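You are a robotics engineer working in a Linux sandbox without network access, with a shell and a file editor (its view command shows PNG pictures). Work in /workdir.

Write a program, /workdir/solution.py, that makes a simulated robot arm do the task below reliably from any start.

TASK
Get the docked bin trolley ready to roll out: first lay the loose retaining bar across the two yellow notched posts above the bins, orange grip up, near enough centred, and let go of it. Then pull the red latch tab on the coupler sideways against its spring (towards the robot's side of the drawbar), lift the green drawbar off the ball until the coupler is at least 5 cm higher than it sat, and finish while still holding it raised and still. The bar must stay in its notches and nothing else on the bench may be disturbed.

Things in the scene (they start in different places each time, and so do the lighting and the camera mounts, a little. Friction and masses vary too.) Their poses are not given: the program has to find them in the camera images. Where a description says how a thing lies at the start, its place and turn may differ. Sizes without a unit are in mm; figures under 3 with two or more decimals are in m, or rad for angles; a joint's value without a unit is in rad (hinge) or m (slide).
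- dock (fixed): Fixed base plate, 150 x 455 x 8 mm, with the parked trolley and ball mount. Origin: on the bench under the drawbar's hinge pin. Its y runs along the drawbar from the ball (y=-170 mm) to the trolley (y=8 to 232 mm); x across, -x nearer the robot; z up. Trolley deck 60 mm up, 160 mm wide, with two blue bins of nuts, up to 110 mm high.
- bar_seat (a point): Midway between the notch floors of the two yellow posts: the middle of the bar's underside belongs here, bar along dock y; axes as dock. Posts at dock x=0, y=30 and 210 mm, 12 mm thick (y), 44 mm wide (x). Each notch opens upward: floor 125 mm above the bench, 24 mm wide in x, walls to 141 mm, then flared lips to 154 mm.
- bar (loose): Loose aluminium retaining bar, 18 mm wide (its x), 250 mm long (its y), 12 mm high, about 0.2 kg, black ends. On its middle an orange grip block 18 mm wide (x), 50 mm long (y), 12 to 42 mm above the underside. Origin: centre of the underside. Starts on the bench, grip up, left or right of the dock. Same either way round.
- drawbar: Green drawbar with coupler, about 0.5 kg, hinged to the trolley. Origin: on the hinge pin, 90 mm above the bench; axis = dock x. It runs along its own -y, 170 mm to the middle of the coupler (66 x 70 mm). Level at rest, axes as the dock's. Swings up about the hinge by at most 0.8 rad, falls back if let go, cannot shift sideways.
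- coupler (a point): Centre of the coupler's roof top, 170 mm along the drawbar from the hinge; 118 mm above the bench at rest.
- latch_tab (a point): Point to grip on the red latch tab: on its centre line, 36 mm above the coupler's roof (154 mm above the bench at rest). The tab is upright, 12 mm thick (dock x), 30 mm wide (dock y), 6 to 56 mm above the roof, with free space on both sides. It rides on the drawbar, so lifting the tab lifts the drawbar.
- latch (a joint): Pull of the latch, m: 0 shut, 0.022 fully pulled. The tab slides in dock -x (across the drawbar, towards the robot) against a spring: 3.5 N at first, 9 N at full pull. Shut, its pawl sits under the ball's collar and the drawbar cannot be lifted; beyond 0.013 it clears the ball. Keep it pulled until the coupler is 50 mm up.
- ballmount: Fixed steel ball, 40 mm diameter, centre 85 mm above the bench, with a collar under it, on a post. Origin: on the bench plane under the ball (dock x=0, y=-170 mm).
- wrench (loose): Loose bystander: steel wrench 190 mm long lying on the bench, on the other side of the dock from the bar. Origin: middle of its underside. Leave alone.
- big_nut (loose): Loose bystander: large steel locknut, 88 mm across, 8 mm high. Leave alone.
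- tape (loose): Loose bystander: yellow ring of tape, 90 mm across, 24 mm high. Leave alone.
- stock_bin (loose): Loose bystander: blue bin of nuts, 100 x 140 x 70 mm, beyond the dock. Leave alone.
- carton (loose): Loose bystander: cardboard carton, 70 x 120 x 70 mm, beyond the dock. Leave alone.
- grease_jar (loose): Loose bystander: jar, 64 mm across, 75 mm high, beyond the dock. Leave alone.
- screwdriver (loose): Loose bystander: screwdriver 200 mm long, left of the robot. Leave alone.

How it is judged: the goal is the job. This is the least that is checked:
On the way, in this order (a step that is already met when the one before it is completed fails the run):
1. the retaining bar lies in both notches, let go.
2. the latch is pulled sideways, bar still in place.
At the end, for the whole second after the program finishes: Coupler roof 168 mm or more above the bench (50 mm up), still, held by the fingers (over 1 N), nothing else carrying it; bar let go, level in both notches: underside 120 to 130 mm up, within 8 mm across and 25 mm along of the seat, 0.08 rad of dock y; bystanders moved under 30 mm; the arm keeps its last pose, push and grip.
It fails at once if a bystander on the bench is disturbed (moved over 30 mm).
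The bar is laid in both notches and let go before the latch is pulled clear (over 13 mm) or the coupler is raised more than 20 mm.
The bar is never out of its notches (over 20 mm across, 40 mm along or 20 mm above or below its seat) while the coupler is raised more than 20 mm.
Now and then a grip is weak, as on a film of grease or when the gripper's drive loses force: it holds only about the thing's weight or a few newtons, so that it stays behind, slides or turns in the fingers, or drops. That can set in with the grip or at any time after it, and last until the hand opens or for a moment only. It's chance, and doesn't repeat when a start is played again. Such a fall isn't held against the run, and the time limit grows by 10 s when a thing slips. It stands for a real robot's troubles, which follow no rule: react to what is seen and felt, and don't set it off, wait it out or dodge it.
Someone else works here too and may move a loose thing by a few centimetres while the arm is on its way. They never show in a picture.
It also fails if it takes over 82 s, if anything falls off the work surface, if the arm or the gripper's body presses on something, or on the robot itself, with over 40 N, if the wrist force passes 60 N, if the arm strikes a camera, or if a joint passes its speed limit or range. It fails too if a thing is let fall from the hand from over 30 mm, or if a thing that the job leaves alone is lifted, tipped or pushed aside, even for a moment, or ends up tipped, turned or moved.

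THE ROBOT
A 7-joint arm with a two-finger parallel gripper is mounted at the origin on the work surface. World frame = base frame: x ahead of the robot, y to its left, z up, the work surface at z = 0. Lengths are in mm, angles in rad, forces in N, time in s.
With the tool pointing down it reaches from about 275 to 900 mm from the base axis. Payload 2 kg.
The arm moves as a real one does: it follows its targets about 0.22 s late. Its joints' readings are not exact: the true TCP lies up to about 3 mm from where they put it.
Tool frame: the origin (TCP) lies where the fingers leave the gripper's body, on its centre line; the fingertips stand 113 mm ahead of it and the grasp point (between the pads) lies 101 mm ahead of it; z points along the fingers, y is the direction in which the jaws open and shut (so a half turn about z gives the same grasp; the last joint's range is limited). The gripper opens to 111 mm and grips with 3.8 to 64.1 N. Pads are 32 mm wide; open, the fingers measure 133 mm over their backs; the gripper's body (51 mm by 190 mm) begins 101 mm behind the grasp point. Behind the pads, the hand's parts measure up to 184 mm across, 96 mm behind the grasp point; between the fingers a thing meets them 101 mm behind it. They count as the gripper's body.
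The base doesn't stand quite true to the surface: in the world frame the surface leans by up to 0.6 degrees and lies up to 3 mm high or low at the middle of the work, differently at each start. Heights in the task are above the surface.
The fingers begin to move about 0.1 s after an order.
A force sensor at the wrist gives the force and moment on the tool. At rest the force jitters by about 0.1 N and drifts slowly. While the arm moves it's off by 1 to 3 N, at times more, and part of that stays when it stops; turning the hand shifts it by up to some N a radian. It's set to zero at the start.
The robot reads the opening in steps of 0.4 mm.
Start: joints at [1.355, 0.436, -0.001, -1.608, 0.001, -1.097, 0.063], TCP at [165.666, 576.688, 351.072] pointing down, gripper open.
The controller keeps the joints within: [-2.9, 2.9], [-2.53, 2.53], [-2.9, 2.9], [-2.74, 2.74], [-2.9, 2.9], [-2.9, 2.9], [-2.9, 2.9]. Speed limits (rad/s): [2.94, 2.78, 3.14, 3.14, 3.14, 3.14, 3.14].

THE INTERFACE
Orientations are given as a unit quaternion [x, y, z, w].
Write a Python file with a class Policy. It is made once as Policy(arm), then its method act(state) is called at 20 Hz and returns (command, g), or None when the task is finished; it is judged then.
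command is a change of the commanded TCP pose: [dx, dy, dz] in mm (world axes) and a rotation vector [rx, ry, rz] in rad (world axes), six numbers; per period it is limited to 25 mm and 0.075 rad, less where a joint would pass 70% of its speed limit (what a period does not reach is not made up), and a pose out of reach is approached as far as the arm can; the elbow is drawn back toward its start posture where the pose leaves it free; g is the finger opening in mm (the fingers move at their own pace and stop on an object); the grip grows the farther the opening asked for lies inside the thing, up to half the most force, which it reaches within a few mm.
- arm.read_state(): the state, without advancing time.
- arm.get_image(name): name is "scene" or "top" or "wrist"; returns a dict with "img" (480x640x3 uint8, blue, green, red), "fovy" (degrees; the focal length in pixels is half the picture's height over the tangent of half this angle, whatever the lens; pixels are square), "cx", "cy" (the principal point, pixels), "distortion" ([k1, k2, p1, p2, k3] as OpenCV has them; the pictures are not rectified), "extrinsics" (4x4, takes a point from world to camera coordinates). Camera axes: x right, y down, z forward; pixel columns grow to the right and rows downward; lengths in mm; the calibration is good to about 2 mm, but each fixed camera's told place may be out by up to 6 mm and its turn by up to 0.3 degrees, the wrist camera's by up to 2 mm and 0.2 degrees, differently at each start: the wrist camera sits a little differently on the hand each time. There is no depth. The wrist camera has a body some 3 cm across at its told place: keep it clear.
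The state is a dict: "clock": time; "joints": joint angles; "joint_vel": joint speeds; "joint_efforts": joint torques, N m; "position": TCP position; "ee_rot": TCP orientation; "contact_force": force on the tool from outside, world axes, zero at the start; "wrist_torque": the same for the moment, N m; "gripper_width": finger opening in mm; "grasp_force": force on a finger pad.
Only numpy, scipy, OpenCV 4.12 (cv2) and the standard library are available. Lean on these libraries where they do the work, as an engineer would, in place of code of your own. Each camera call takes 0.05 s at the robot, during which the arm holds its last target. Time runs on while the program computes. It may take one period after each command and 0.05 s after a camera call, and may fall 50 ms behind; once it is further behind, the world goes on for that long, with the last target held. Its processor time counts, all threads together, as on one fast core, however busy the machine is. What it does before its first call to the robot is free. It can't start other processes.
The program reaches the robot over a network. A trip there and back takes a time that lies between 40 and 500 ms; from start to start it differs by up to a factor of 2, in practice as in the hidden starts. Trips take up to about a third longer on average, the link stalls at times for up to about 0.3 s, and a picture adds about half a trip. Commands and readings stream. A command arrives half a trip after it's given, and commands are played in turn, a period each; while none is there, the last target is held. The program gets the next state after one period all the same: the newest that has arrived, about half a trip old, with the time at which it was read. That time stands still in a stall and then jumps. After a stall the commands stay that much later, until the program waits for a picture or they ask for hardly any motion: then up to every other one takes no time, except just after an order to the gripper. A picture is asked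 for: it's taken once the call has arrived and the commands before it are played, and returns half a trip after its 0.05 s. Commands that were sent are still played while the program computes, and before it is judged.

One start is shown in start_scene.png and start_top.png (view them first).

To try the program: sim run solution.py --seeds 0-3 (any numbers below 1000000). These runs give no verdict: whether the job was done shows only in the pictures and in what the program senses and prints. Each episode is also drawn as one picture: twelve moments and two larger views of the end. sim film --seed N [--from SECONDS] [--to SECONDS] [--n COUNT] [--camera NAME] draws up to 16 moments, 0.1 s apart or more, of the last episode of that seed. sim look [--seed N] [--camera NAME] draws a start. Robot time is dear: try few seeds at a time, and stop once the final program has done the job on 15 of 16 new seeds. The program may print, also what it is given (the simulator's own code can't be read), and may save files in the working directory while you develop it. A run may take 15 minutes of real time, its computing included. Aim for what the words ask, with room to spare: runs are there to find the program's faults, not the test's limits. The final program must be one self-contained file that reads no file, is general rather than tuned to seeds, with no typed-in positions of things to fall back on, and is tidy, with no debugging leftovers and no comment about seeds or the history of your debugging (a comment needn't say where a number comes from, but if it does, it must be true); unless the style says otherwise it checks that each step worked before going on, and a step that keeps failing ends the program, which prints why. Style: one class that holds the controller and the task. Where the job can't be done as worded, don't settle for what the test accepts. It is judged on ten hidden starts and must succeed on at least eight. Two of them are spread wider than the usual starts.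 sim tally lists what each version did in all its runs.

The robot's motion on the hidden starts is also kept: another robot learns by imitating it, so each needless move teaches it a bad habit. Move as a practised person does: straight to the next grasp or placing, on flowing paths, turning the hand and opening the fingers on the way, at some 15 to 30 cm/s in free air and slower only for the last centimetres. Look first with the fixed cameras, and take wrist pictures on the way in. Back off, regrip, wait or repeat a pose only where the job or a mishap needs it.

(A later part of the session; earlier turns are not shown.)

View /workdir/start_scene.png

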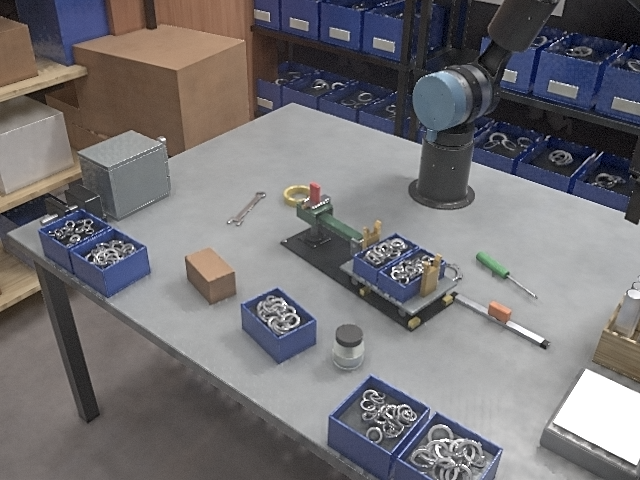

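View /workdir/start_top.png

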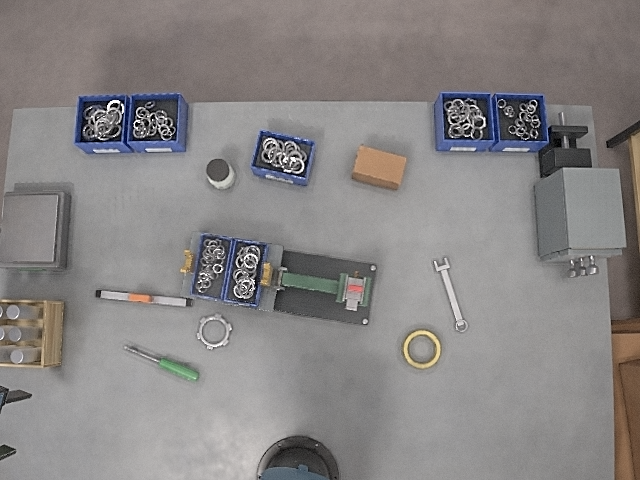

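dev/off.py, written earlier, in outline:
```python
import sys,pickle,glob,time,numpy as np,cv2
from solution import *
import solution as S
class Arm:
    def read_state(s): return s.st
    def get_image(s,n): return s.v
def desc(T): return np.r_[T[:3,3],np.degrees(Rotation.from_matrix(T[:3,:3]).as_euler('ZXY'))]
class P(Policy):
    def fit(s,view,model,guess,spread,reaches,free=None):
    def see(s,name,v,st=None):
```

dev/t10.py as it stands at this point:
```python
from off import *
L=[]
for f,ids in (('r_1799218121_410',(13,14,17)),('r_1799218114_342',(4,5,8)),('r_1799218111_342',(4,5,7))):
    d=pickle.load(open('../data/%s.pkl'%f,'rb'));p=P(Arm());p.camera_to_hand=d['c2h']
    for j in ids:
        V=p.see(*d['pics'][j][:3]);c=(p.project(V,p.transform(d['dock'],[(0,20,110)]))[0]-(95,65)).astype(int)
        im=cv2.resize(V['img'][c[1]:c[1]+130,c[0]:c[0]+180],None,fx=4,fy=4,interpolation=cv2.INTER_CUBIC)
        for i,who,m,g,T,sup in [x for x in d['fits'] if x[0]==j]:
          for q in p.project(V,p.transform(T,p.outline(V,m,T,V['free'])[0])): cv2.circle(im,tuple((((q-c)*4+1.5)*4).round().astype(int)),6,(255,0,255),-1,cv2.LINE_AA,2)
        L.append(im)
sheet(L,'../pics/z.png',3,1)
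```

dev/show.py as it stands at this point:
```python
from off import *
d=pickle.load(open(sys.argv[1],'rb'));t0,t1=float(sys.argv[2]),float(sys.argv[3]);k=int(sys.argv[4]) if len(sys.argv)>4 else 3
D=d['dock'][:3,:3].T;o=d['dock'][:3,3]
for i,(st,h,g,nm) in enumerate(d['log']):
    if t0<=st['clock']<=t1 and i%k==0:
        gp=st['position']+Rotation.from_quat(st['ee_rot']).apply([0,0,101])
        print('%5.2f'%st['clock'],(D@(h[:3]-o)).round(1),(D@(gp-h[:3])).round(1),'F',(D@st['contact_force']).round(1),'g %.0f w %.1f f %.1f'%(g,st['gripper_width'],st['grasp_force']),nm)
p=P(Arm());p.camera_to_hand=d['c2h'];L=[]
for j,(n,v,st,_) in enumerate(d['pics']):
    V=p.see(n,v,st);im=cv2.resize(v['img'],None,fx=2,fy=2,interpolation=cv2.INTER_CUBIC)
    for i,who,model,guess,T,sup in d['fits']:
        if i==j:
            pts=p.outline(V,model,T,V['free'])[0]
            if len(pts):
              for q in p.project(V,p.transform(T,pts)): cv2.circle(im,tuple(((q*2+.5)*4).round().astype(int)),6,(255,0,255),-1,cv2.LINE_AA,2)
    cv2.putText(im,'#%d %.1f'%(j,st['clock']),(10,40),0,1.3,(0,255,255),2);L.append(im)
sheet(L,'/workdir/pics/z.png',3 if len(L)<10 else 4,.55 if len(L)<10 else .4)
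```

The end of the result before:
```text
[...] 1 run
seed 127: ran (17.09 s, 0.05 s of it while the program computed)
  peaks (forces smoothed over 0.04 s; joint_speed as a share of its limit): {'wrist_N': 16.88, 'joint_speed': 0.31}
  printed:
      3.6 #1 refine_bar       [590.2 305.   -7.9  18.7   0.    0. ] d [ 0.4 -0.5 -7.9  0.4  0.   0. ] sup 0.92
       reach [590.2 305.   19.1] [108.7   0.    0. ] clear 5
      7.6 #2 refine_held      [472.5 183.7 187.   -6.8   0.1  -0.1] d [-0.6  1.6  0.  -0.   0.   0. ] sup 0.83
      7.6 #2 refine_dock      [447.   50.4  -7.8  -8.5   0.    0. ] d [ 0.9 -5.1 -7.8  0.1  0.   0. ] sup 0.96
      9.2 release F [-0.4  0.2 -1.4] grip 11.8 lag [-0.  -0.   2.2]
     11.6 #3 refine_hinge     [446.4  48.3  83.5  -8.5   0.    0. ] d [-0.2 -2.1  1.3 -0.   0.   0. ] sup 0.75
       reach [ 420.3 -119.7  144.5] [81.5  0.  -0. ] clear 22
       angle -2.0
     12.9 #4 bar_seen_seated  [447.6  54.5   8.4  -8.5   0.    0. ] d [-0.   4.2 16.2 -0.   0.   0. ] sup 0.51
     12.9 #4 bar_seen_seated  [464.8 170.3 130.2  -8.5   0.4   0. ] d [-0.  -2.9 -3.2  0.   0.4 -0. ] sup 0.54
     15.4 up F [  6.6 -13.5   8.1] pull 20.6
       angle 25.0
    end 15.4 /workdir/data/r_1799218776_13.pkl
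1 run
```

```bash
cd /workdir/dev; python3 - <<'E'
from off import *
L=[]
for f in ('r_1799218721_761','r_1799218746_861','r_1799218776_13'):
    d=pickle.load(open('../data/%s.pkl'%f,'rb'));p=P(Arm());p.camera_to_hand=d['c2h'];L.append(cv2.resize(d['pics'][1][1]['img'],None,fx=2,fy=2))
    V=p.see(*d['pics'][2][:3]);im=cv2.resize(V['img'],None,fx=2,fy=2)
    for i,who,m,g,T,sup in [x for x in d['fits'] if x[0]==2 and x[1][0]=='r']:
        for q in p.project(V,p.transform(T,p.outline(V,m,T,V['free'])[0])): cv2.circle(im,tuple(((q*2+.5)*4).round().astype(int)),8,(255,0,255),-1,cv2.LINE_AA,2)
    L.append(im)
sheet(L,'../pics/z.png',2,.7)
E
sed -i 's/^p=P(Arm());p.camera/sys.exit()\n&/' show.py; python3 show.py ../data/r_1799218746_861.pkl 9.8 11.3 2; python3 show.py ../data/r_1799218721_761.pkl 12.4 14 2
```

View /workdir/pics/z.png

```text
 9.82 [  1.4 119.7 152.5] [ 0.1 -0.1 17.9] F [ 0.3  0.1 -1.9] g 18 w 17.8 f 11.5 set_down/move
 9.91 [  1.4 119.7 152.2] [ 0.  -0.2 12.8] F [ 1.6  0.1 -2.7] g 18 w 17.8 f 11.2 set_down/move
10.03 [  1.4 119.7 152.2] [-0.1 -0.2  6.8] F [ 1.4 -0.  -2.9] g 18 w 17.8 f 11.2 set_down/wait
10.12 [  1.4 119.7 152.2] [-0.1 -0.2  3.7] F [ 1.1  0.6 -2.9] g 18 w 17.8 f 11.2 set_down/wait
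10.22 [  1.4 119.7 152.2] [-0.  -0.2  1.7] F [ 1.1  0.2 -3. ] g 44 w 17.8 f 11.2 release/wait
10.32 [  1.4 119.7 152.2] [ 0.1 -0.1  0.9] F [ 1.6  0.3 -2.6] g 44 w 17.8 f 11.2 release/wait
10.41 [  1.4 119.7 152.2] [ 0.1 -0.1  0.6] F [ 1.1  0.4 -2.7] g 44 w 17.8 f 11.2 release/wait
10.52 [  1.4 119.7 152.4] [ 0.3 -0.2  0.4] F [ 1.1  0.4 -0.1] g 44 w 22.5 f 0.0 grip_tab/move
10.62 [  1.4 119.7 155.4] [ 0.6 -0.3 -2.5] F [0.7 0.4 0.2] g 44 w 40.3 f 0.0 grip_tab/move
10.72 [  1.4 119.7 164.5] [  0.6  -0.1 -11.9] F [ 1.3  0.3 -0.2] g 44 w 43.6 f 0.0 grip_tab/move
10.82 [  1.4 119.4 178.3] [  0.3   0.2 -25.9] F [ 1.4  0.6 -0.3] g 44 w 43.9 f 0.0 grip_tab/move
10.93 [  1.3 114.4 190.8] [  0.1   5.3 -38.1] F [ 1.4  0.8 -0.2] g 44 w 43.9 f 0.0 grip_tab/move
11.03 [  1.3  98.6 197.8] [ -0.1  21.  -43. ] F [ 1.   0.8 -0.8] g 44 w 43.9 f 0.0 grip_tab/move
11.12 [  1.1  73.9 200.4] [ -0.8  45.3 -40.1] F [ 1.2  0.3 -0.8] g 44 w 43.9 f 0.0 grip_tab/move
11.22 [  1.   47.  201.8] [ -0.4  71.9 -30.2] F [ 0.9  0.2 -0.3] g 44 w 43.9 f 0.0 grip_tab/move
12.44 [  1.5 120.4 151.6] [ 0.   0.2 26.2] F [ 0.4 -0.3 -1.7] g 18 w 17.8 f 32.0 set_down/move
12.55 [  1.5 120.4 151. ] [ 0.1  0.2 19.7] F [-0.2  0.2 -1.1] g 18 w 17.8 f 32.0 set_down/move
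12.65 [  1.5 120.4 150.9] [ 0.   0.1 13.4] F [-0.5 -0.6 -2.3] g 18 w 17.8 f 11.3 set_down/move
12.76 [  1.5 120.4 150.9] [-0.1  0.   7.7] F [-0.7 -0.  -2.1] g 18 w 17.8 f 11.3 set_down/wait
12.85 [  1.5 120.4 150.9] [-0.1  0.   4.5] F [-0.9 -0.3 -2.1] g 18 w 17.8 f 11.3 set_down/wait
12.96 [  1.5 120.4 150.9] [ 0.1 -0.3  2.8] F [-0.7  2.7 10. ] g 44 w 17.8 f 11.2 release/wait
13.05 [  1.5 120.4 150.9] [ 0.2 -1.   2.7] F [-2.   2.6 11.8] g 44 w 17.8 f 11.1 release/wait
13.15 [  1.5 120.4 150.9] [ 0.2 -1.3  2.7] F [-2.4  3.4 14.2] g 44 w 17.8 f 11.2 release/wait
13.25 [  1.5 120.4 150.9] [ 0.2 -1.3  2.7] F [-2.8  4.1 15.5] g 44 w 17.8 f 11.2 release/wait
13.34 [  1.5 120.4 150.9] [ 0.2 -1.1  2.4] F [-1.7 -0.2 -0.7] g 44 w 18.9 f 0.0 release/wait
13.43 [  1.5 120.4 151.9] [ 0.4 -0.2 -0.1] F [-0.2 -0.5 -0.2] g 44 w 36.7 f 0.0 grip_tab/move
13.54 [  1.5 120.4 157.8] [-0.4 -0.5 -6.4] F [-0.5 -0.6 -0.5] g 44 w 43.2 f 0.0 grip_tab/move
13.65 [  1.5 120.4 169.8] [ -0.3  -0.4 -18.5] F [-0.6 -0.2 -0.4] g 44 w 43.9 f 0.0 grip_tab/move
13.73 [  1.4 119.  183.9] [ -0.1   1.3 -32.6] F [-0.7 -0.4 -0.1] g 44 w 43.9 f 0.0 grip_tab/move
13.85 [  1.4 109.9 194.3] [  0.   10.5 -42.8] F [-0.7 -0.3 -1. ] g 44 w 43.9 f 0.0 grip_tab/move
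13.93 [  1.3  89.8 199.1] [  0.2  30.8 -47.1] F [-0.1 -0.5 -1. ] g 44 w 43.9 f 0.0 grip_tab/move
```

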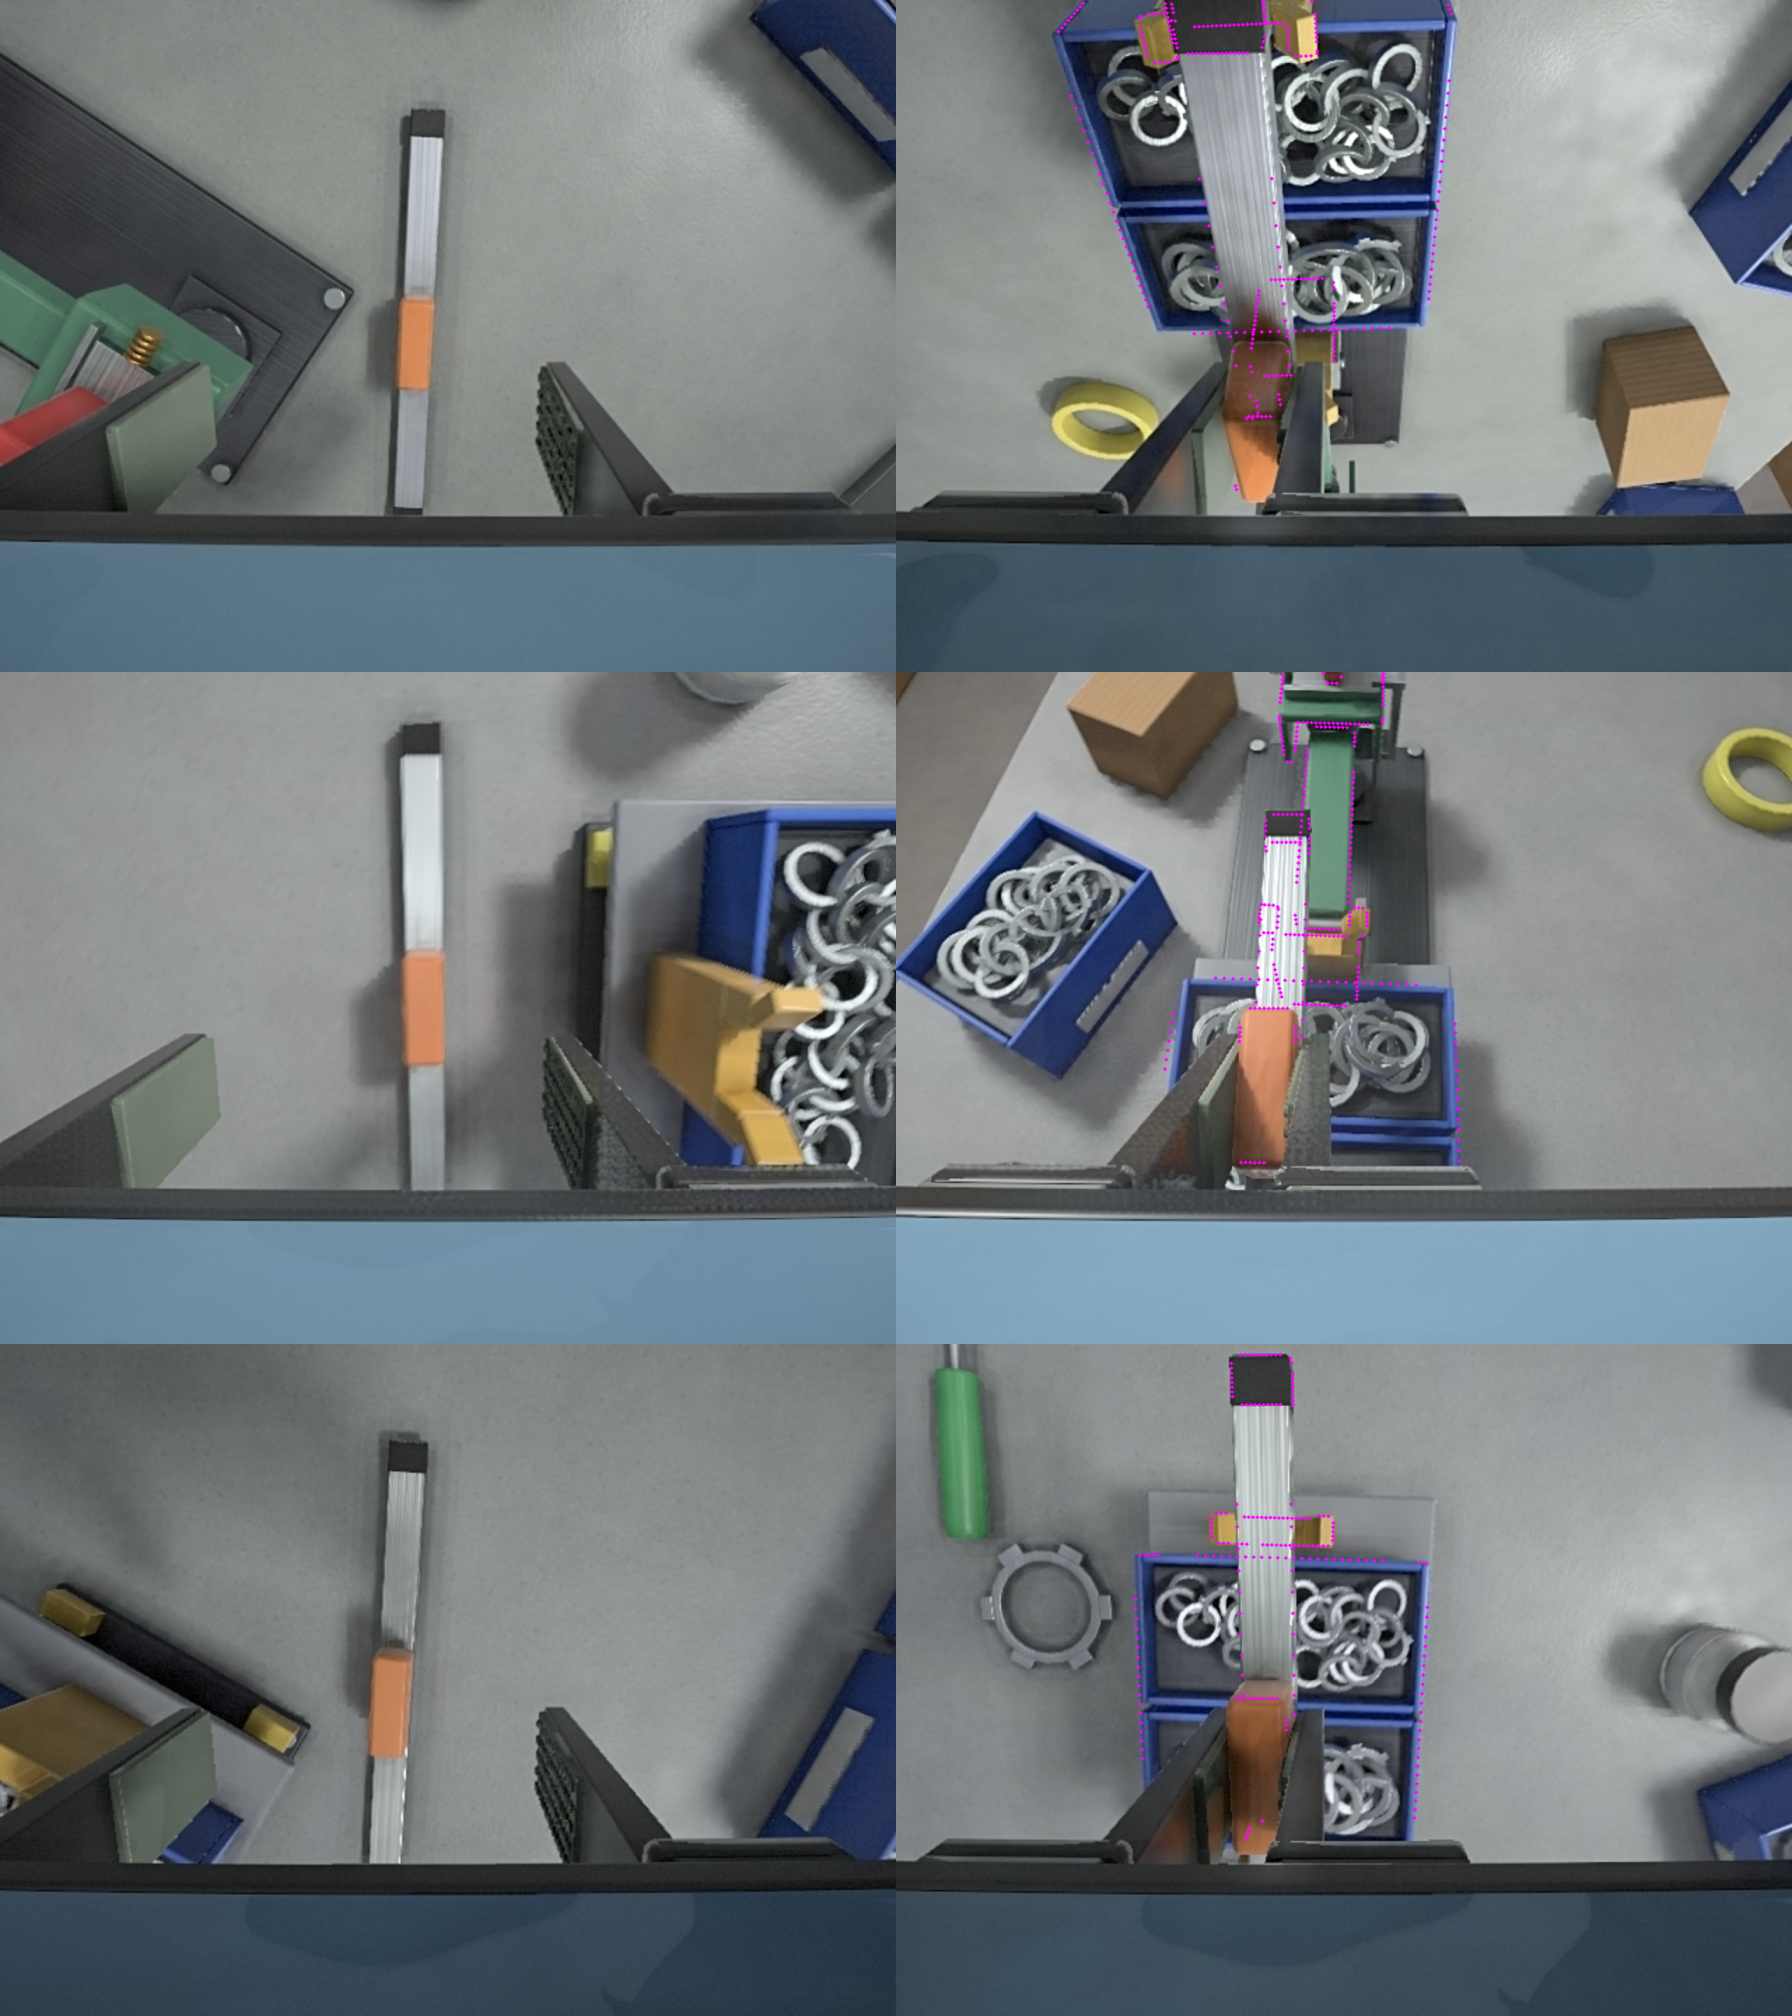

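```bash
cd /workdir/dev; cat > t15.py <<'E'
from off import *
P.verbose=False
W=Policy.whole_dock();rim=[((-72,72),(43,197),(105,110),BLUE)]
posts=[((-22,22),b[1],(110,125),YELLOW) if b[2][0]==60 else b for b in W[1:7]]
M={'all':W,'trolley':W[:7],'rim+posts':rim+posts,'rim+posts+db':rim+posts+W[7:]}
for f in sorted(glob.glob('../data/r_*'))[-12:]:
    d=pickle.load(open(f,'rb'));p=P(Arm());p.camera_to_hand=d['c2h']
    F=[x for x in d['fits'] if x[1]=='refine_dock']
    if not F:continue
    i,_,m,g,T,sup=F[0];V=p.see(*d['pics'][i][:3]);bar=[x for x in d['fits'] if x[0]==i][0][4]
    free=V['free'].copy();p.cover(V,free,bar,p.corners((-11,11),(-127,127),(0,12)));p.cover(V,free,bar,p.corners((-11,11),(-27,27),(12,42)))
    o=f[-12:-4]
    for k,m in M.items():
        T2,s=p.fit(V,m,g,(8,8,5,0,0,.02),(34,14,6,3),free);o+=' | %s %s %.2f'%(k,desc(np.linalg.inv(T@p.pose(SEAT))@T2@p.pose(SEAT))[:4].round(1),s)
    print(o)
E
python3 t15.py
```

```text
8121_410 | all [-0.  0. -0. -0.] 0.92 | trolley [-0.  0. -0. -0.] 0.92 | rim+posts [ 0.  -0.  -0.1  0. ] 0.92 | rim+posts+db [ 0.  -0.  -0.1  0. ] 0.92
8402_279 | all [ 0. -0.  0.  0.] 0.98 | trolley [ 0. -0.  0.  0.] 0.98 | rim+posts [ 0.   0.3 -0.2  0.1] 1.00 | rim+posts+db [ 0.   0.3 -0.2  0.1] 1.00
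8402_834 | all [-0. -0.  0. -0.] 0.83 | trolley [-0.   0.   0.  -0.2] 0.85 | rim+posts [-0.   0.   0.  -0.2] 0.91 | rim+posts+db [ 0.  0. -0.  0.] 0.88
8425_362 | all [ 0.  0. -0.  0.] 0.80 | trolley [ 0.  0. -0.  0.] 0.80 | rim+posts [ 0.  0. -0. -0.] 0.86 | rim+posts+db [ 0.  0. -0. -0.] 0.86
218428_1 | all [-0.  0. -0. -0.] 0.98 | trolley [-0.  0. -0. -0.] 0.98 | rim+posts [-0.  -0.1 -0.  -0.1] 0.97 | rim+posts+db [-0.  -0.1 -0.  -0.1] 0.97
8432_506 | all [-0.  0. -0. -0.] 0.82 | trolley [-0.   0.   0.  -0.1] 0.88 | rim+posts [-0.   0.1  0.  -0.1] 0.94 | rim+posts+db [ 0.   0.1 -0.   0. ] 0.89
8448_536 | all [0. 0. 0. 0.] 0.95 | trolley [-0.  -0.   0.  -0.2] 0.96 | rim+posts [-0.   0.1 -0.  -0.1] 0.98 | rim+posts+db [ 0.   0.  -0.1  0.1] 0.95
8449_800 | all [-0.  0.  0.  0.] 0.77 | trolley [-0.  0.  0.  0.] 0.77 | rim+posts [-0.  -0.   0.   0.1] 0.80 | rim+posts+db [-0.  -0.   0.   0.1] 0.80
8721_761 | all [-0. -0.  0.  0.] 0.53 | trolley [-0. -0.  0.  0.] 0.53 | rim+posts [-0.1 -0.4 -0.3 -0. ] 0.66 | rim+posts+db [-0.1 -0.4 -0.3 -0. ] 0.66
8746_861 | all [-0. -0.  0. -0.] 0.58 | trolley [-0.8 -2.3 -5.2 -0.1] 0.59 | rim+posts [-0.8 -2.2 -5.1 -0.1] 0.64 | rim+posts+db [ 0.   0.   0.1 -0. ] 0.61
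18776_13 | all [ 0.  0.  0. -0.] 0.96 | trolley [ 0.  0.  0. -0.] 0.96 | rim+posts [ 0.   0.3 -0.2  0.1] 1.00 | rim+posts+db [ 0.   0.3 -0.2  0.1] 1.00
```

```bash
cd /workdir && grep -n "whole_dock" solution.py; cat solution.py
```

```text
400:        solids = np.array([(xs, ys, (0, zs[1])) for xs, ys, zs, _ in self.whole_dock()] + [DECK])
734:    def whole_dock():
759:            dock, support = self.fit(view, self.whole_dock(), docks[np.argmax(scores)],
867:        dock, support = self.fit(view, self.whole_dock(), self.dock, (8, 8, 5, 0, 0, 0.02), (34, 14, 6, 3), free)
"""Lay the retaining bar in its notches, then unlatch the coupler and hold the drawbar up.

The fixed cameras find the dock and the bar; wrist pictures on the way in refine each by
fitting the edges of a box model. Poses are 4x4 matrices, in mm and rad. The "hand" frame
is the tool frame moved to the grasp point.
"""
import itertools

import cv2
import numpy as np
from scipy.optimize import least_squares
from scipy.spatial.transform import Rotation

# Robot
PERIOD = 0.05
CAMERAS = ("wrist", "top", "scene")
GRASP_DEPTH = 101.0                     # TCP to grasp point
WRIST_RANGE = 2.6                       # how much of the last joint's +-2.9 plans may use
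HAND_ROW = 356                          # wrist picture rows from here down show the gripper
FAST, MEDIUM, SLOW, CREEP = 270.0, 150.0, 70.0, 20.0      # mm/s
TURN_SPEEDS = (1.1, 0.6, 0.6)           # rad/s in yaw, roll and pitch
LEAST_RADIUS = 330.0                    # paths stay this far from the base axis
SMOOTHING = np.hanning(10)[1:-1] / np.hanning(10).sum()   # rounds a path's corners and ends
FORCE_GUARD = 25.0
ROOM = 18.0                             # clearance that is enough around the hand
UP = np.eye(6)[2]                       # in hand coordinates
WIDE, BLOCK_OPENING, BAR_OPENING, TAB_OPENING, SHUT = 111.0, 76.0, 46.0, 44.0, 0.0
BAR_WIDTH, BLOCK_LENGTH, TAB_WIDTH = 18.0, 50.0, 12.0
LIGHT_SQUEEZE = 0.3                     # a grip this far inside a thing lets it give as it lands
FIRM = 20.0                             # pad force of a sound grip

# Task
WORKSPACE = np.array([[200, -650, -20], [850, 650, 260]])
SEAT = (0, 120, 125)                    # dock frame
DECK = ((-80, 80), (8, 232), (0, 60))   # dock frame
HINGE = (0, 0, 90)                      # dock frame
ROOF = (0, -170, 28)                    # drawbar frame
TAB_GRIP = (0, -170, 61)                # drawbar frame
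BLOCK_CENTRE = (0, 0, 27)               # bar frame; also where the bar is gripped
MOST_LEAN = 0.75                        # of the hand, while it rolls a fallen bar upright
LEAST_ROLL = 1.2                        # from here on the bar settles onto its underside
TRAVEL_HEIGHT = 222.0                   # of the hand: a held bar passes over the tab
PULL = 19.0                             # between clear (13) and the end stop (22)
LEAST_PULL = 15.5
ARM_GIVE = 4.5                          # how far the latch spring holds the arm off its target
LIFT_ANGLE = 0.44                       # raises the coupler by 70 mm
LEAST_RISE = 58.0
TRIES = 4

# Colours: weights on (blue, green, red) that are high on a part and low around it
BLUE, YELLOW, RED, GREEN = (1, -.5, -.5), (-1, 1, 0), (0, -1, 1), (0, 1.5, -1.5)
ORANGE, BRIGHT, DARK = (-1, 0, .3), (.3, .3, .3), (-.3, -.3, -.3)
RED_HUES, ORANGE_HUES = (-10, 4), (3, 15)

# Models: boxes as (x range, y range, z range, colour)
BLOCK = ((-8.7, 8.7), (-24.5, 24.5), (14, 42), RED)
BLOCK_TOP = ((-8.7, 8.7), (-24, 24), (42, 42), ORANGE)
CAPS = [((-9, 9), ys, (0, 12), DARK) for ys in ((111, 125.5), (-125.5, -111))]
TROLLEY = [((-72, 72), (43, 197), (60, 110), BLUE)] + [
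    (xs, (y - 6, y + 6), zs, YELLOW) for y in (30, 210)
    for xs, zs in (((-22, 22), (60, 125)), ((-25, -17), (148, 153)), ((17, 25), (148, 153)))]
DRAWBAR = [((-5.5, 5.5), (-184.5, -155.5), (35, 84), RED),
           ((-32.5, 32.5), (-204.5, -135.5), (22, 28), GREEN),
           ((-32.5, 32.5), (-204.5, -198), (-12, 28), GREEN),
           ((26, 32.5), (-204.5, -135.5), (-12, 28), GREEN),
           ((-15, 15), (-145, -5), (-10, 10), GREEN)]


class Policy:
    def __init__(self, arm):
        self.arm = arm
        self.state = None
        self.opening = WIDE
        self.hand = None        # commanded hand pose as x, y, z, yaw, roll, pitch
        self.camera_to_hand = None
        self.overview = None    # the top picture at the start
        self.home = None        # where the bar lay at the start
        self.bench = None       # the bench's height there
        self.dock = None
        self.hinge = None       # the drawbar's frame at rest
        self.scene_hinge = None  # the same, where the scene camera sees it
        self.free_force = None  # force reading just before the last grip
        self.script = self.run()

    def act(self, state):
        self.state = state
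        try:
            return next(self.script), self.opening
        except StopIteration:
            return None
        except RuntimeError as reason:
            print("Giving up:", reason)
            return None

    # ---------------------------------------------------------------- task

    def run(self):
        self.hand = self.coordinates(self.measured_hand(), 0.0)
        self.camera_to_hand = self.arm.get_image("wrist")["extrinsics"] @ self.measured_hand()
        self.overview = self.look("top")
        self.dock = self.find_dock(self.overview)
        self.home = self.find_bar([self.overview], fallen=False)
        if self.home is None:
            raise RuntimeError("the bar is not to be seen")
        yield from self.seat_bar(self.home)
        self.hinge = self.dock @ self.pose(HINGE)
        for _ in range(TRIES):
            start = yield from self.grip_tab()
            if start is not None and (yield from self.raise_drawbar(start)):
                return
        raise RuntimeError("the drawbar could not be raised and held")

    def seat_bar(self, bar):
        """Bring the bar into its notches; bar is its rough pose, or None if that is unknown."""
        for _ in range(2 * TRIES):
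            if bar is None:
                bar = yield from self.search_bar()
            bar = yield from self.approach_bar(bar)
            if bar is None:
                print("The bar is not where it was expected.")
            elif self.is_seated(bar, self.dock):
                return
            elif self.on_its_side(bar):
                print("The bar lies on its side.")
                bar = yield from self.stand_bar_up(bar)
            elif (yield from self.pick_and_place(bar)):
                return
            else:
                bar = None
        raise RuntimeError("the bar could not be laid in its notches")

    def search_bar(self):
        """Find a bar that was lost; if the arm hides it, look again from further off."""
        above = self.hand.copy()
        above[2] = max(above[2], 120)
        yield from self.move((self.raised_clear(above), MEDIUM))
        self.opening = WIDE
        yield from self.settle()
        bar = self.find_bar([self.look(name) for name in CAMERAS], fallen=True)
        if bar is None:
            above[2] = TRAVEL_HEIGHT + 80
            aside = np.r_[above[:3] - (0, np.copysign(350, above[1]), 0), above[3] / 2, 0, 0]
            yield from self.move((above, FAST), (aside, FAST))
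            bar = self.find_bar([self.look(name) for name in CAMERAS], fallen=True)
        if bar is None:
            raise RuntimeError("the bar is not to be seen")
        return bar

    def approach_bar(self, bar):
        """Go above the bar and return its pose as the wrist camera sees it, or None."""
        for _ in range(3):
            above = (self.side_grasp(bar) if self.on_its_side(bar) else self.bar_grasp(bar)) + 85 * UP
            above[4:] = 0
            self.opening = WIDE
            yield from self.move(*self.way(self.hand, self.raised_clear(above)))
            view = self.look("wrist")
            seen = self.refine_bar(view, bar)
            if seen is None:
                return None
            if self.bench is None:
                self.bench = seen[2, 3]
            if self.lies_near(seen, self.dock @ self.pose(SEAT), 40, 0.15):
                self.refine_dock(view, seen)
            if self.lies_near(seen, bar, 55, 0.5):
                return seen
            bar = seen
        return None

    def pick_and_place(self, bar):
        self.opening = BAR_OPENING
        if not ((yield from self.reach(self.bar_grasp(bar))) and (yield from self.grip(BAR_WIDTH, BAR_OPENING))):
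            return False
        held = self.centred_in_jaws(np.linalg.inv(self.measured_hand()) @ bar)

        above = self.placing(held) + 52 * UP
        view = (yield from self.carry(held, above, BAR_WIDTH)) and self.look("wrist")
        if not (view and self.holds(BAR_WIDTH)):
            print("The bar slipped out of the fingers.")
            return False
        held = self.refine_held(view, held)
        self.refine_dock(view, view["hand"] @ held)
        landed = yield from self.set_down(self.placing(held) - 0.8 * UP, BAR_WIDTH, TAB_OPENING)
        if not landed:
            print("The bar did not go into the notches.")
        return landed

    def stand_bar_up(self, bar):
        """Pinch the block by its ends and roll the bar upright over a free place.

        Where there is no room to lean the hand, the bar is only moved to that place.
        Returns where the bar should now lie, or None.
        """
        self.opening = BLOCK_OPENING
        if not ((yield from self.reach(self.side_grasp(bar))) and (yield from self.grip(BLOCK_LENGTH, BLOCK_OPENING))):
            return None
        held = np.linalg.inv(self.measured_hand()) @ bar
        lean = np.arcsin(np.clip(-held[2, 2], -1, 1))
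        roll = min(lean + MOST_LEAN, np.pi / 2)
        if roll < LEAST_ROLL:
            roll = 0.0
        tip = np.sign(bar[2, 0]) * (roll - np.pi / 2)
        tipped = self.pose(turn=(0, tip, 0))
        tipped[2, 3] = 5 - self.transform(tipped, self.corners((-9, 9), (0,), (0, 42)))[:, 2].min()
        places = [place @ self.pose(turn=(0, 0, turn)) @ tipped
                  for place in self.free_places() for turn in (0, np.pi)]
        goal = self.roomiest([self.least_turn([place @ np.linalg.inv(held)]) for place in places])
        if not (yield from self.carry(held, goal + 50 * UP, BLOCK_LENGTH)):
            print("The bar slipped out of the fingers.")
            return None
        yield from self.settle()
        landed = yield from self.set_down(goal, BLOCK_LENGTH, BLOCK_OPENING)
        yield from self.move((self.backed_off(self.hand, 45), MEDIUM))
        return self.matrix(goal) @ held @ self.pose(turn=(0, -tip if roll else 0, 0)) if landed else None

    def carry(self, held, goal, width):
        """Lift the bar and take it to a goal. False if it is lost on the way."""
        lifted = self.hand + 85 * UP
        legs = [(lifted, MEDIUM)] + self.way(lifted, goal, load=125 * held[:3, 1])
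        return (yield from self.move(*legs, ok=lambda: self.holds(width)))

    def set_down(self, goal, width, opening):
        """Lower the bar, easing the grip on the way, and let go. True if it got there."""
        hanging = self.state["contact_force"][2]

        def low(height):
            return self.measured_hand()[2, 3] < goal[2] + height

        def touching():
            return self.state["contact_force"][2] > hanging + (8 if low(20) else 18)

        def descending():
            if self.hand[2] < goal[2] + 18:
                self.opening = width - LIGHT_SQUEEZE
            return self.holds(width) and not touching()

        if (yield from self.move((goal + 38 * UP, SLOW), (goal + 4 * UP, SLOW), (goal, CREEP), ok=descending)):
            yield from self.wait(lambda: touching() or low(3), 1.5)
        arrived = self.holds(width) and low(18)
        yield from self.release(opening, width)
        return arrived

    def grip_tab(self):
        """Grip the tab, with the bar seen in its seat. Returns the drawbar's angle, or None."""
        above = self.tab_grasp(0.0, 0.0) + 62 * UP
        clear = self.hand + max(above[2] - 15 - self.hand[2], 0) * UP
        self.opening = TAB_OPENING
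        yield from self.move((clear, MEDIUM), (above, FAST))
        angle = 0.0
        if self.scene_hinge is None:
            self.refine_hinge(self.look("wrist"))
        else:
            # A drawbar that fell may rest with its pawl on top of the ball.
            angle = max(self.drawbar_angle(self.look("scene")), 0.0)

        # Gripping a little to the pulling side keeps the tab off its shut stop.
        if not (yield from self.reach(self.tab_grasp(angle, 1.0))):
            return None
        self.opening = SHUT
        yield np.zeros(6)
        view = self.look("scene")       # taken while the fingers close
        if self.scene_hinge is None:
            self.mark_rest(view)
        if not self.bar_seen_seated(view):
            print("The bar does not look seated.")
            yield from self.release(TAB_OPENING, TAB_WIDTH)
            yield from self.seat_bar(None)
            return None
        return angle if (yield from self.grip(TAB_WIDTH, TAB_OPENING)) else None

    def raise_drawbar(self, start):
        """Pull the gripped tab and swing the drawbar up. True if it is then held up, still."""
        def gripping():
            return self.holds_firmly(TAB_WIDTH) and self.force_is_low(FORCE_GUARD + 10)

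        def unlatched():
            pull = -(np.linalg.inv(self.hinge) @ self.measured_hand())[0, 3]
            spring = (self.state["contact_force"] - self.free_force) @ self.hinge[:3, 0]
            return pull > LEAST_PULL and spring > 3

        yield from self.move((self.tab_grasp(start, PULL + ARM_GIVE), SLOW))
        if not ((yield from self.wait(unlatched, 2.0)) and gripping()):
            print("The latch did not come with the fingers.")
            yield from self.let_drawbar_down()
            return False

        if (yield from self.move(*self.arc(start, LIFT_ANGLE), ok=gripping)):
            yield from self.wait(lambda: abs(self.measured_hand()[2, 3] - self.hand[2]) < 3, 1.5)
            if (yield from self.drawbar_stays_up()):
                return True
        print("The tab slipped in the fingers.")
        yield from self.let_drawbar_down()
        return False

    def drawbar_stays_up(self):
        """True if the drawbar came up with the hand, or lags a little but is no longer sinking."""
        before, tolerance = LIFT_ANGLE, 0.035
        for _ in range(3):
            angle = self.drawbar_angle(self.look("scene"))
            if not self.holds_firmly(TAB_WIDTH) or self.rise(angle) < LEAST_RISE:
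                return False
            if before - angle < tolerance:
                return True
            before, tolerance = angle, 0.008
            yield from self.wait(lambda: not self.holds(TAB_WIDTH), 0.5)
        return False

    def let_drawbar_down(self):
        """Set down whatever is still held of the drawbar, ease the latch shut and let go."""
        yield from self.relieve()
        angle = low = self.hand_angle()
        if self.state["gripper_width"] > TAB_WIDTH / 2 and angle > 0.02:
< truncated lines 316-659 >
...ints on the outlines of a model's boxes: model points, image normals, colours."""
        points, normals, colours = [], [], []
        boxes = [self.corners(*box[:3]) for box in model]
        pixels = self.project(view, self.transform(pose, boxes))
        hulls = [cv2.convexHull(p.astype(np.float32), returnPoints=False).ravel() for p in pixels]
        for index, (box, hull) in enumerate(zip(boxes, hulls)):
            # An edge is lost inside an earlier box of the model, or one of the same colour.
            mask = free.copy()
            for other, part in enumerate(model):
                if other != index and (part[3] == model[index][3] or other < index and part[3] != BLUE):
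                    cv2.fillConvexPoly(mask, pixels[other][hulls[other]].round().astype(np.int32), 0)
            for a, b in zip(hull, np.roll(hull, -1)):
                edge = pixels[index][b] - pixels[index][a]
                length = np.linalg.norm(edge)
                if length < 4:
                    continue
                count = int(np.clip(length / 4, 2, 24))
                shares = 0.12 + 0.76 * (np.arange(count)[:, None] + 0.5) / count
                normal = np.array([edge[1], -edge[0]]) / length
                on_edge = box[a] + shares * (box[b] - box[a])
                near = self.project(view, self.transform(pose, on_edge))[:, None] + np.outer((-2, 2), normal)
                seen = (self.sample(free, near).min(axis=1) > 0) & (self.sample(mask, near)[:, 1] > 0)
                points.extend(on_edge[seen])
                normals.extend([normal] * seen.sum())
                colours.extend([model[index][3]] * seen.sum())
        return np.array(points), np.array(normals), np.array(colours)

    def fit(self, view, model, guess, spread, reaches, free=None):
        """Fit a model's outline to the colour edges of a picture.

        spread is how far the guess may be out, as shifts and turns in its own frame (0: not at all);
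        reaches are the search distances of the rounds, in pixels.
        Returns the pose and the share of the outline that the picture bears out.
        """
        free = view["free"] if free is None else free
        spread = np.array(spread, float)
        loose = spread > 0

        def place(x):
            change = np.zeros(6)
            change[loose] = x * spread[loose]
            return guess @ self.pose(change[:3], change[3:])

        x, support = np.zeros(loose.sum()), 0.0
        for reach in reaches:
            points, normals, colours = self.outline(view, model, place(x), free)
            if len(points) < 10:
                return guess, 0.0
            pixels = self.project(view, self.transform(place(x), points))
            offsets = np.arange(-reach - 2, reach + 2.1, 0.5)
            lines = pixels[:, None] + normals[:, None] * offsets[:, None]
            profiles = np.einsum("nkc,nc->nk", self.sample(view["colour"], lines), colours)
            drops = cv2.blur(profiles[:, :-4] - profiles[:, 4:], (3, 1))
            usable = cv2.erode(self.sample(free, lines), np.ones((1, 9), np.uint8))[:, 2:-2]
            offsets = offsets[2:-2]
            drops *= usable
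            best = np.argmax(drops * (1 - 0.3 * (offsets / reach) ** 2), axis=1)
            peak = drops[np.arange(len(best)), best]
            weights = np.clip(drops - 0.6 * peak[:, None], 0, None) * (abs(offsets - offsets[best, None]) <= 2)
            found = peak > 9
            if found.sum() < 8:
                return guess, 0.0
            shifts = (weights[found] @ offsets) / weights[found].sum(axis=1)
            points, normals = points[found], normals[found]
            targets = np.sum(pixels[found] * normals, axis=1) + shifts

            def errors(x):
                return np.sum(self.project(view, self.transform(place(x), points)) * normals, axis=1) - targets

            # Far-off edges count for little, and neighbouring points share much of their error.
            scale, weight = max(reach / 6, 0.7), 2 * np.sqrt(10 / len(points))
            x = least_squares(lambda x: np.r_[weight * scale * np.arcsinh(errors(x) / scale), x], x,
                              ftol=3e-3, max_nfev=8).x
            support = np.sum(abs(errors(x)) < 1.5) / len(found)
        return place(x), support

    # ---------------------------------------------------------------- finding things

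    @staticmethod
    def whole_dock():
        return TROLLEY + [(xs, ys, np.add(zs, HINGE[2]), colour) for xs, ys, zs, colour in DRAWBAR]

    def bar_model(self, bar, block=BLOCK):
        """Of the aluminium only the upper face is used: its flanks mirror what lies around."""
        if self.on_its_side(bar):
            face = (np.copysign(9, bar[2, 0]),) * 2, (-111, 111), (0.2, 11.8)
        else:
            face = (-8.8, 8.8), (-111, 111), (12, 12)
        return [block, face + (BRIGHT,)] + CAPS

    def find_dock(self, view):
        """Swing the dock's colour pattern about each red patch, then fit the best match."""
        marks = [((0, y, 100), GREEN) for y in (-120, -90, -60, -30)]
        marks += [((0, y, 125), YELLOW) for y in (30, 210)]
        marks += [((x, y, 108), BLUE) for x in (-70, 70) for y in (70, 120, 170)]
        points, colours = (np.array(column, float) for column in zip(*marks))
        blurred = cv2.blur(view["colour"], (5, 5))
        from_tab = self.pose((0, 170, -165))
        docks = [self.pose(tab, (0, 0, yaw)) @ from_tab
                 for tab in self.blobs_at(view, RED_HUES, 165, (100, 1500))
                 for yaw in np.arange(-np.pi / 2, np.pi / 2, 0.02)]
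        if docks:
            pixels = self.project(view, [self.transform(dock, points) for dock in docks])
            scores = np.einsum("nkc,kc->n", self.sample(blurred, pixels), colours)
            dock, support = self.fit(view, self.whole_dock(), docks[np.argmax(scores)],
                                     (8, 8, 0, 0, 0, 0.03), (5, 3))
            if support > 0.4:
                return dock
        raise RuntimeError("the dock is not to be seen")

    def bar_scores(self, view, centre, turns):
        """How well each turn of the bar about its grip block shows bright arms with black ends."""
        marks = np.outer([-1, 1], [117, 100, 80, 60, 40])[..., None] * (0, 1, 0) + (0, 0, 7)
        pixels = self.project(view, (marks.reshape(-1, 3) - BLOCK_CENTRE) @ turns.transpose(0, 2, 1) + centre)
        grey = self.sample(view["colour"], pixels).min(axis=2).reshape(-1, 2, 5)
        seen = self.sample(view["free"], pixels).reshape(-1, 2, 5) > 0
        arms = np.where(seen, grey, 255)[..., 1:].min(axis=2)
        contrast = np.where(seen[..., :2].all(axis=2), arms - grey[..., 0], 0)
        return contrast.sum(axis=1)

    @staticmethod
    def bar_turns(fallen, sloping):
        pitches = np.arange(-0.72, 0.73, 0.12) if sloping else [0]
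        rolls = (0, np.pi / 2, -np.pi / 2) if fallen else [0]
        angles = list(itertools.product(np.arange(0, np.pi, 0.04), pitches, rolls))
        return Rotation.from_euler("ZXY", angles).as_matrix()

    def bar_pose(self, centre, turn):
        bar = self.pose(centre - turn @ BLOCK_CENTRE)
        bar[:3, :3] = turn
        return bar

    def find_bar(self, views, fallen):
        """Rough pose of the bar from orange patches: on the bench, or where two rays meet."""
        candidates = [[(view, point)] for view in views
                      for point in self.blobs_at(view, ORANGE_HUES, BLOCK_CENTRE[2], (300, 3000))]
        if fallen:
            rays = [[(view, direction, size) for direction, size in self.blob_rays(view, ORANGE_HUES)]
                    for view in views]
            for first, second in itertools.combinations(rays, 2):
                for pair in itertools.product(first, second):
                    eyes = np.array([view["camera"][:3, 3] for view, _, _ in pair])
                    directions = np.array([direction for _, direction, _ in pair])
                    distances = np.linalg.lstsq(directions.T * (1, -1), eyes[1] - eyes[0])[0]
                    points = eyes + distances[:, None] * directions
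                    areas = distances ** 2 * [size for _, _, size in pair]
                    if (np.linalg.norm(points[0] - points[1]) < 25 and self.in_workspace(points[0])
                            and np.all((areas > 200) & (areas < 3000))):
                        candidates.append([(ray[0], point) for ray, point in zip(pair, points)])
        best, bar = 40, None
        for sightings in candidates:
            turns = self.bar_turns(fallen, sloping=len(sightings) > 1)
            scores = sum(self.bar_scores(view, point, turns) for view, point in sightings)
            if scores.max() > best:
                best, bar = scores.max(), self.bar_pose(sightings[0][1], turns[scores.argmax()])
        return bar

    def refine_bar(self, view, rough):
        """The bar's pose from a wrist picture, allowing for its having been moved; or None."""
        expected = self.transform(rough, BLOCK_CENTRE)
        options = [(expected[2], rough[:3, :3], (10, 10, 10, 0.1, 0.1, 0.1))]
        if expected[2] < 50:
            yaw = np.arctan2(-rough[0, 1], rough[1, 1])
            if self.on_its_side(rough):
                turn = Rotation.from_euler("ZY", (yaw, -np.sign(rough[2, 0]) * np.pi / 2)).as_matrix()
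                options.insert(0, (BAR_WIDTH / 2, turn, (5, 8, 8, 0.06, 0, 0)))
            else:
                options.insert(0, (BLOCK_CENTRE[2], Rotation.from_euler("Z", yaw).as_matrix(), (8, 8, 5, 0, 0, 0.06)))
        seat = self.dock @ self.pose(SEAT)
        if np.linalg.norm(expected[:2] - seat[:2, 3]) < 80:
            options.insert(0, (seat[2, 3] + BLOCK_CENTRE[2], seat[:3, :3], (8, 8, 4, 0, 0, 0.03)))
        swings = np.arange(-0.8, 0.81, 0.02)
        floor = -15 if self.bench is None else min(self.bench, self.dock[2, 3]) - 7
        best, bar = 0.35, None
        for height, turn, spread in options:
            points = self.blobs_at(view, ORANGE_HUES, height, (250, 3000))
            if not points:
                continue
            centre = min(points, key=lambda point: np.linalg.norm(point - expected))
            turns = Rotation.from_euler("z", swings[:, None]).as_matrix() @ turn
            scores = cv2.blur(self.bar_scores(view, centre, turns) - 10 * abs(swings), (1, 5))
            for guess in (self.bar_pose(centre, turns[scores.argmax()]), self.bar_pose(centre, turn)):
                fitted, support = self.fit(view, self.bar_model(guess), guess, spread, (12, 6, 3))
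                lowest = self.transform(fitted, self.corners((-9, 9), (-125, 125), (0, 12)))[:, 2].min()
                if support > best and lowest > floor:
                    best, bar = support, fitted
                if best > 0.6:
                    return bar
        return bar

    def refine_held(self, view, held):
        """The bar's pose in the hand as the wrist camera sees it, which cancels that camera's error.

        One picture shows a slide or tilt only roughly, so just large ones are believed;
        the eased grip takes up the small ones as the bar lands.
        """
        expected = view["hand"] @ held
        model = self.bar_model(expected, BLOCK_TOP)
        bar, support = self.fit(view, model, expected, (2, 3, 0, 0, 0, 0), (8, 3))
        guesses = [expected @ self.pose(BLOCK_CENTRE, (tilt, 0, 0)) @ self.pose(np.negative(BLOCK_CENTRE))
                   for tilt in ((0,) if support > 0.55 else (0, -0.25, 0.25))]
        shifted, its_support = max((self.fit(view, model, guess, (2, 10, 8, 0.1, 0, 0), (20, 8, 3))
                                    for guess in guesses), key=lambda fit: fit[1])
        if its_support > max(support, 0.55) and not self.lies_near(shifted, expected, 11, 0.11):
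            print("The bar has shifted in the fingers.")
            bar, support = shifted, its_support
        return np.linalg.inv(view["hand"]) @ bar if support > 0.35 else held

    def refine_dock(self, view, bar):
        free = view["free"].copy()
        self.cover(view, free, bar, self.corners((-11, 11), (-127, 127), (0, 12)))
        self.cover(view, free, bar, self.corners((-11, 11), (-27, 27), (12, 42)))
        dock, support = self.fit(view, self.whole_dock(), self.dock, (8, 8, 5, 0, 0, 0.02), (34, 14, 6, 3), free)
        if support < 0.4:
            raise RuntimeError("the posts are not to be seen from the wrist")
        self.dock = dock

    def refine_hinge(self, view):
        """Place the hinge by the latched coupler in a wrist picture."""
        self.hinge, support = self.fit(view, DRAWBAR, self.dock @ self.pose(HINGE), (3, 3, 1, 0, 0, 0.002), (12, 3))
        if support < 0.3:
            raise RuntimeError("the coupler is not to be seen from the wrist")

    def bar_seen_seated(self, view):
        """Compare the bar with the trolley in one fixed picture, so that the camera's error cancels."""
        dock, _ = self.fit(view, TROLLEY, self.dock, (0, 8, 8, 0, 0, 0), (8, 4, 2))
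        bar, support = self.fit(view, self.bar_model(dock), dock @ self.pose(SEAT), (0, 10, 5, 0.03, 0, 0), (6, 3))
        return support > 0.4 and self.is_seated(bar, dock)

    def match_green(self, view, values, drawbars):
        """Of some drawbar poses, each standing for a value, the value that best covers the green."""
        boxes = [self.corners(*box[:3]) for box in DRAWBAR if box[3] == GREEN]
        pixels = self.project(view, [self.transform(drawbar, boxes) for drawbar in drawbars])
        (left, top), (right, bottom) = np.maximum([pixels.min((0, 1, 2)), pixels.max((0, 1, 2))], 0).astype(int)
        blue, green, red = cv2.split(view["colour"][top:bottom + 2, left:right + 2])
        greenness = np.clip(10 * (green - np.maximum(blue, red)) / (green + 20), 0, 1)
        scores = []
        for outline in np.int32((pixels - (left, top)) * 16):
            silhouette = np.zeros(greenness.shape, np.uint8)
            for box in outline:
                cv2.fillConvexPoly(silhouette, cv2.convexHull(box), 1, shift=4)
            scores.append(cv2.mean(greenness, silhouette)[0])
        if np.ptp(scores) < 0.06:
            raise RuntimeError("the drawbar is not to be seen")
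        weights = np.maximum(np.subtract(scores, max(scores) - 0.15 * np.ptp(scores)), 0)
        return np.average(values, axis=0, weights=weights)

    def mark_rest(self, view):
        """Note where the scene camera sees the latched drawbar, to measure its swing from."""
        shifts = self.corners((0,), np.arange(-20, 21, 2.5), np.arange(-20, 21, 2.5))
        shift = self.match_green(view, shifts, [self.hinge @ self.pose(shift) for shift in shifts])
        self.scene_hinge = self.hinge @ self.pose(shift)
        self.scene_hinge = self.scene_hinge @ self.swing(self.drawbar_angle(view))

    def drawbar_angle(self, view):
        angles = np.arange(-0.2, 0.7, 0.0125)
        return self.match_green(view, angles, [self.scene_hinge @ self.swing(angle) for angle in angles])
```

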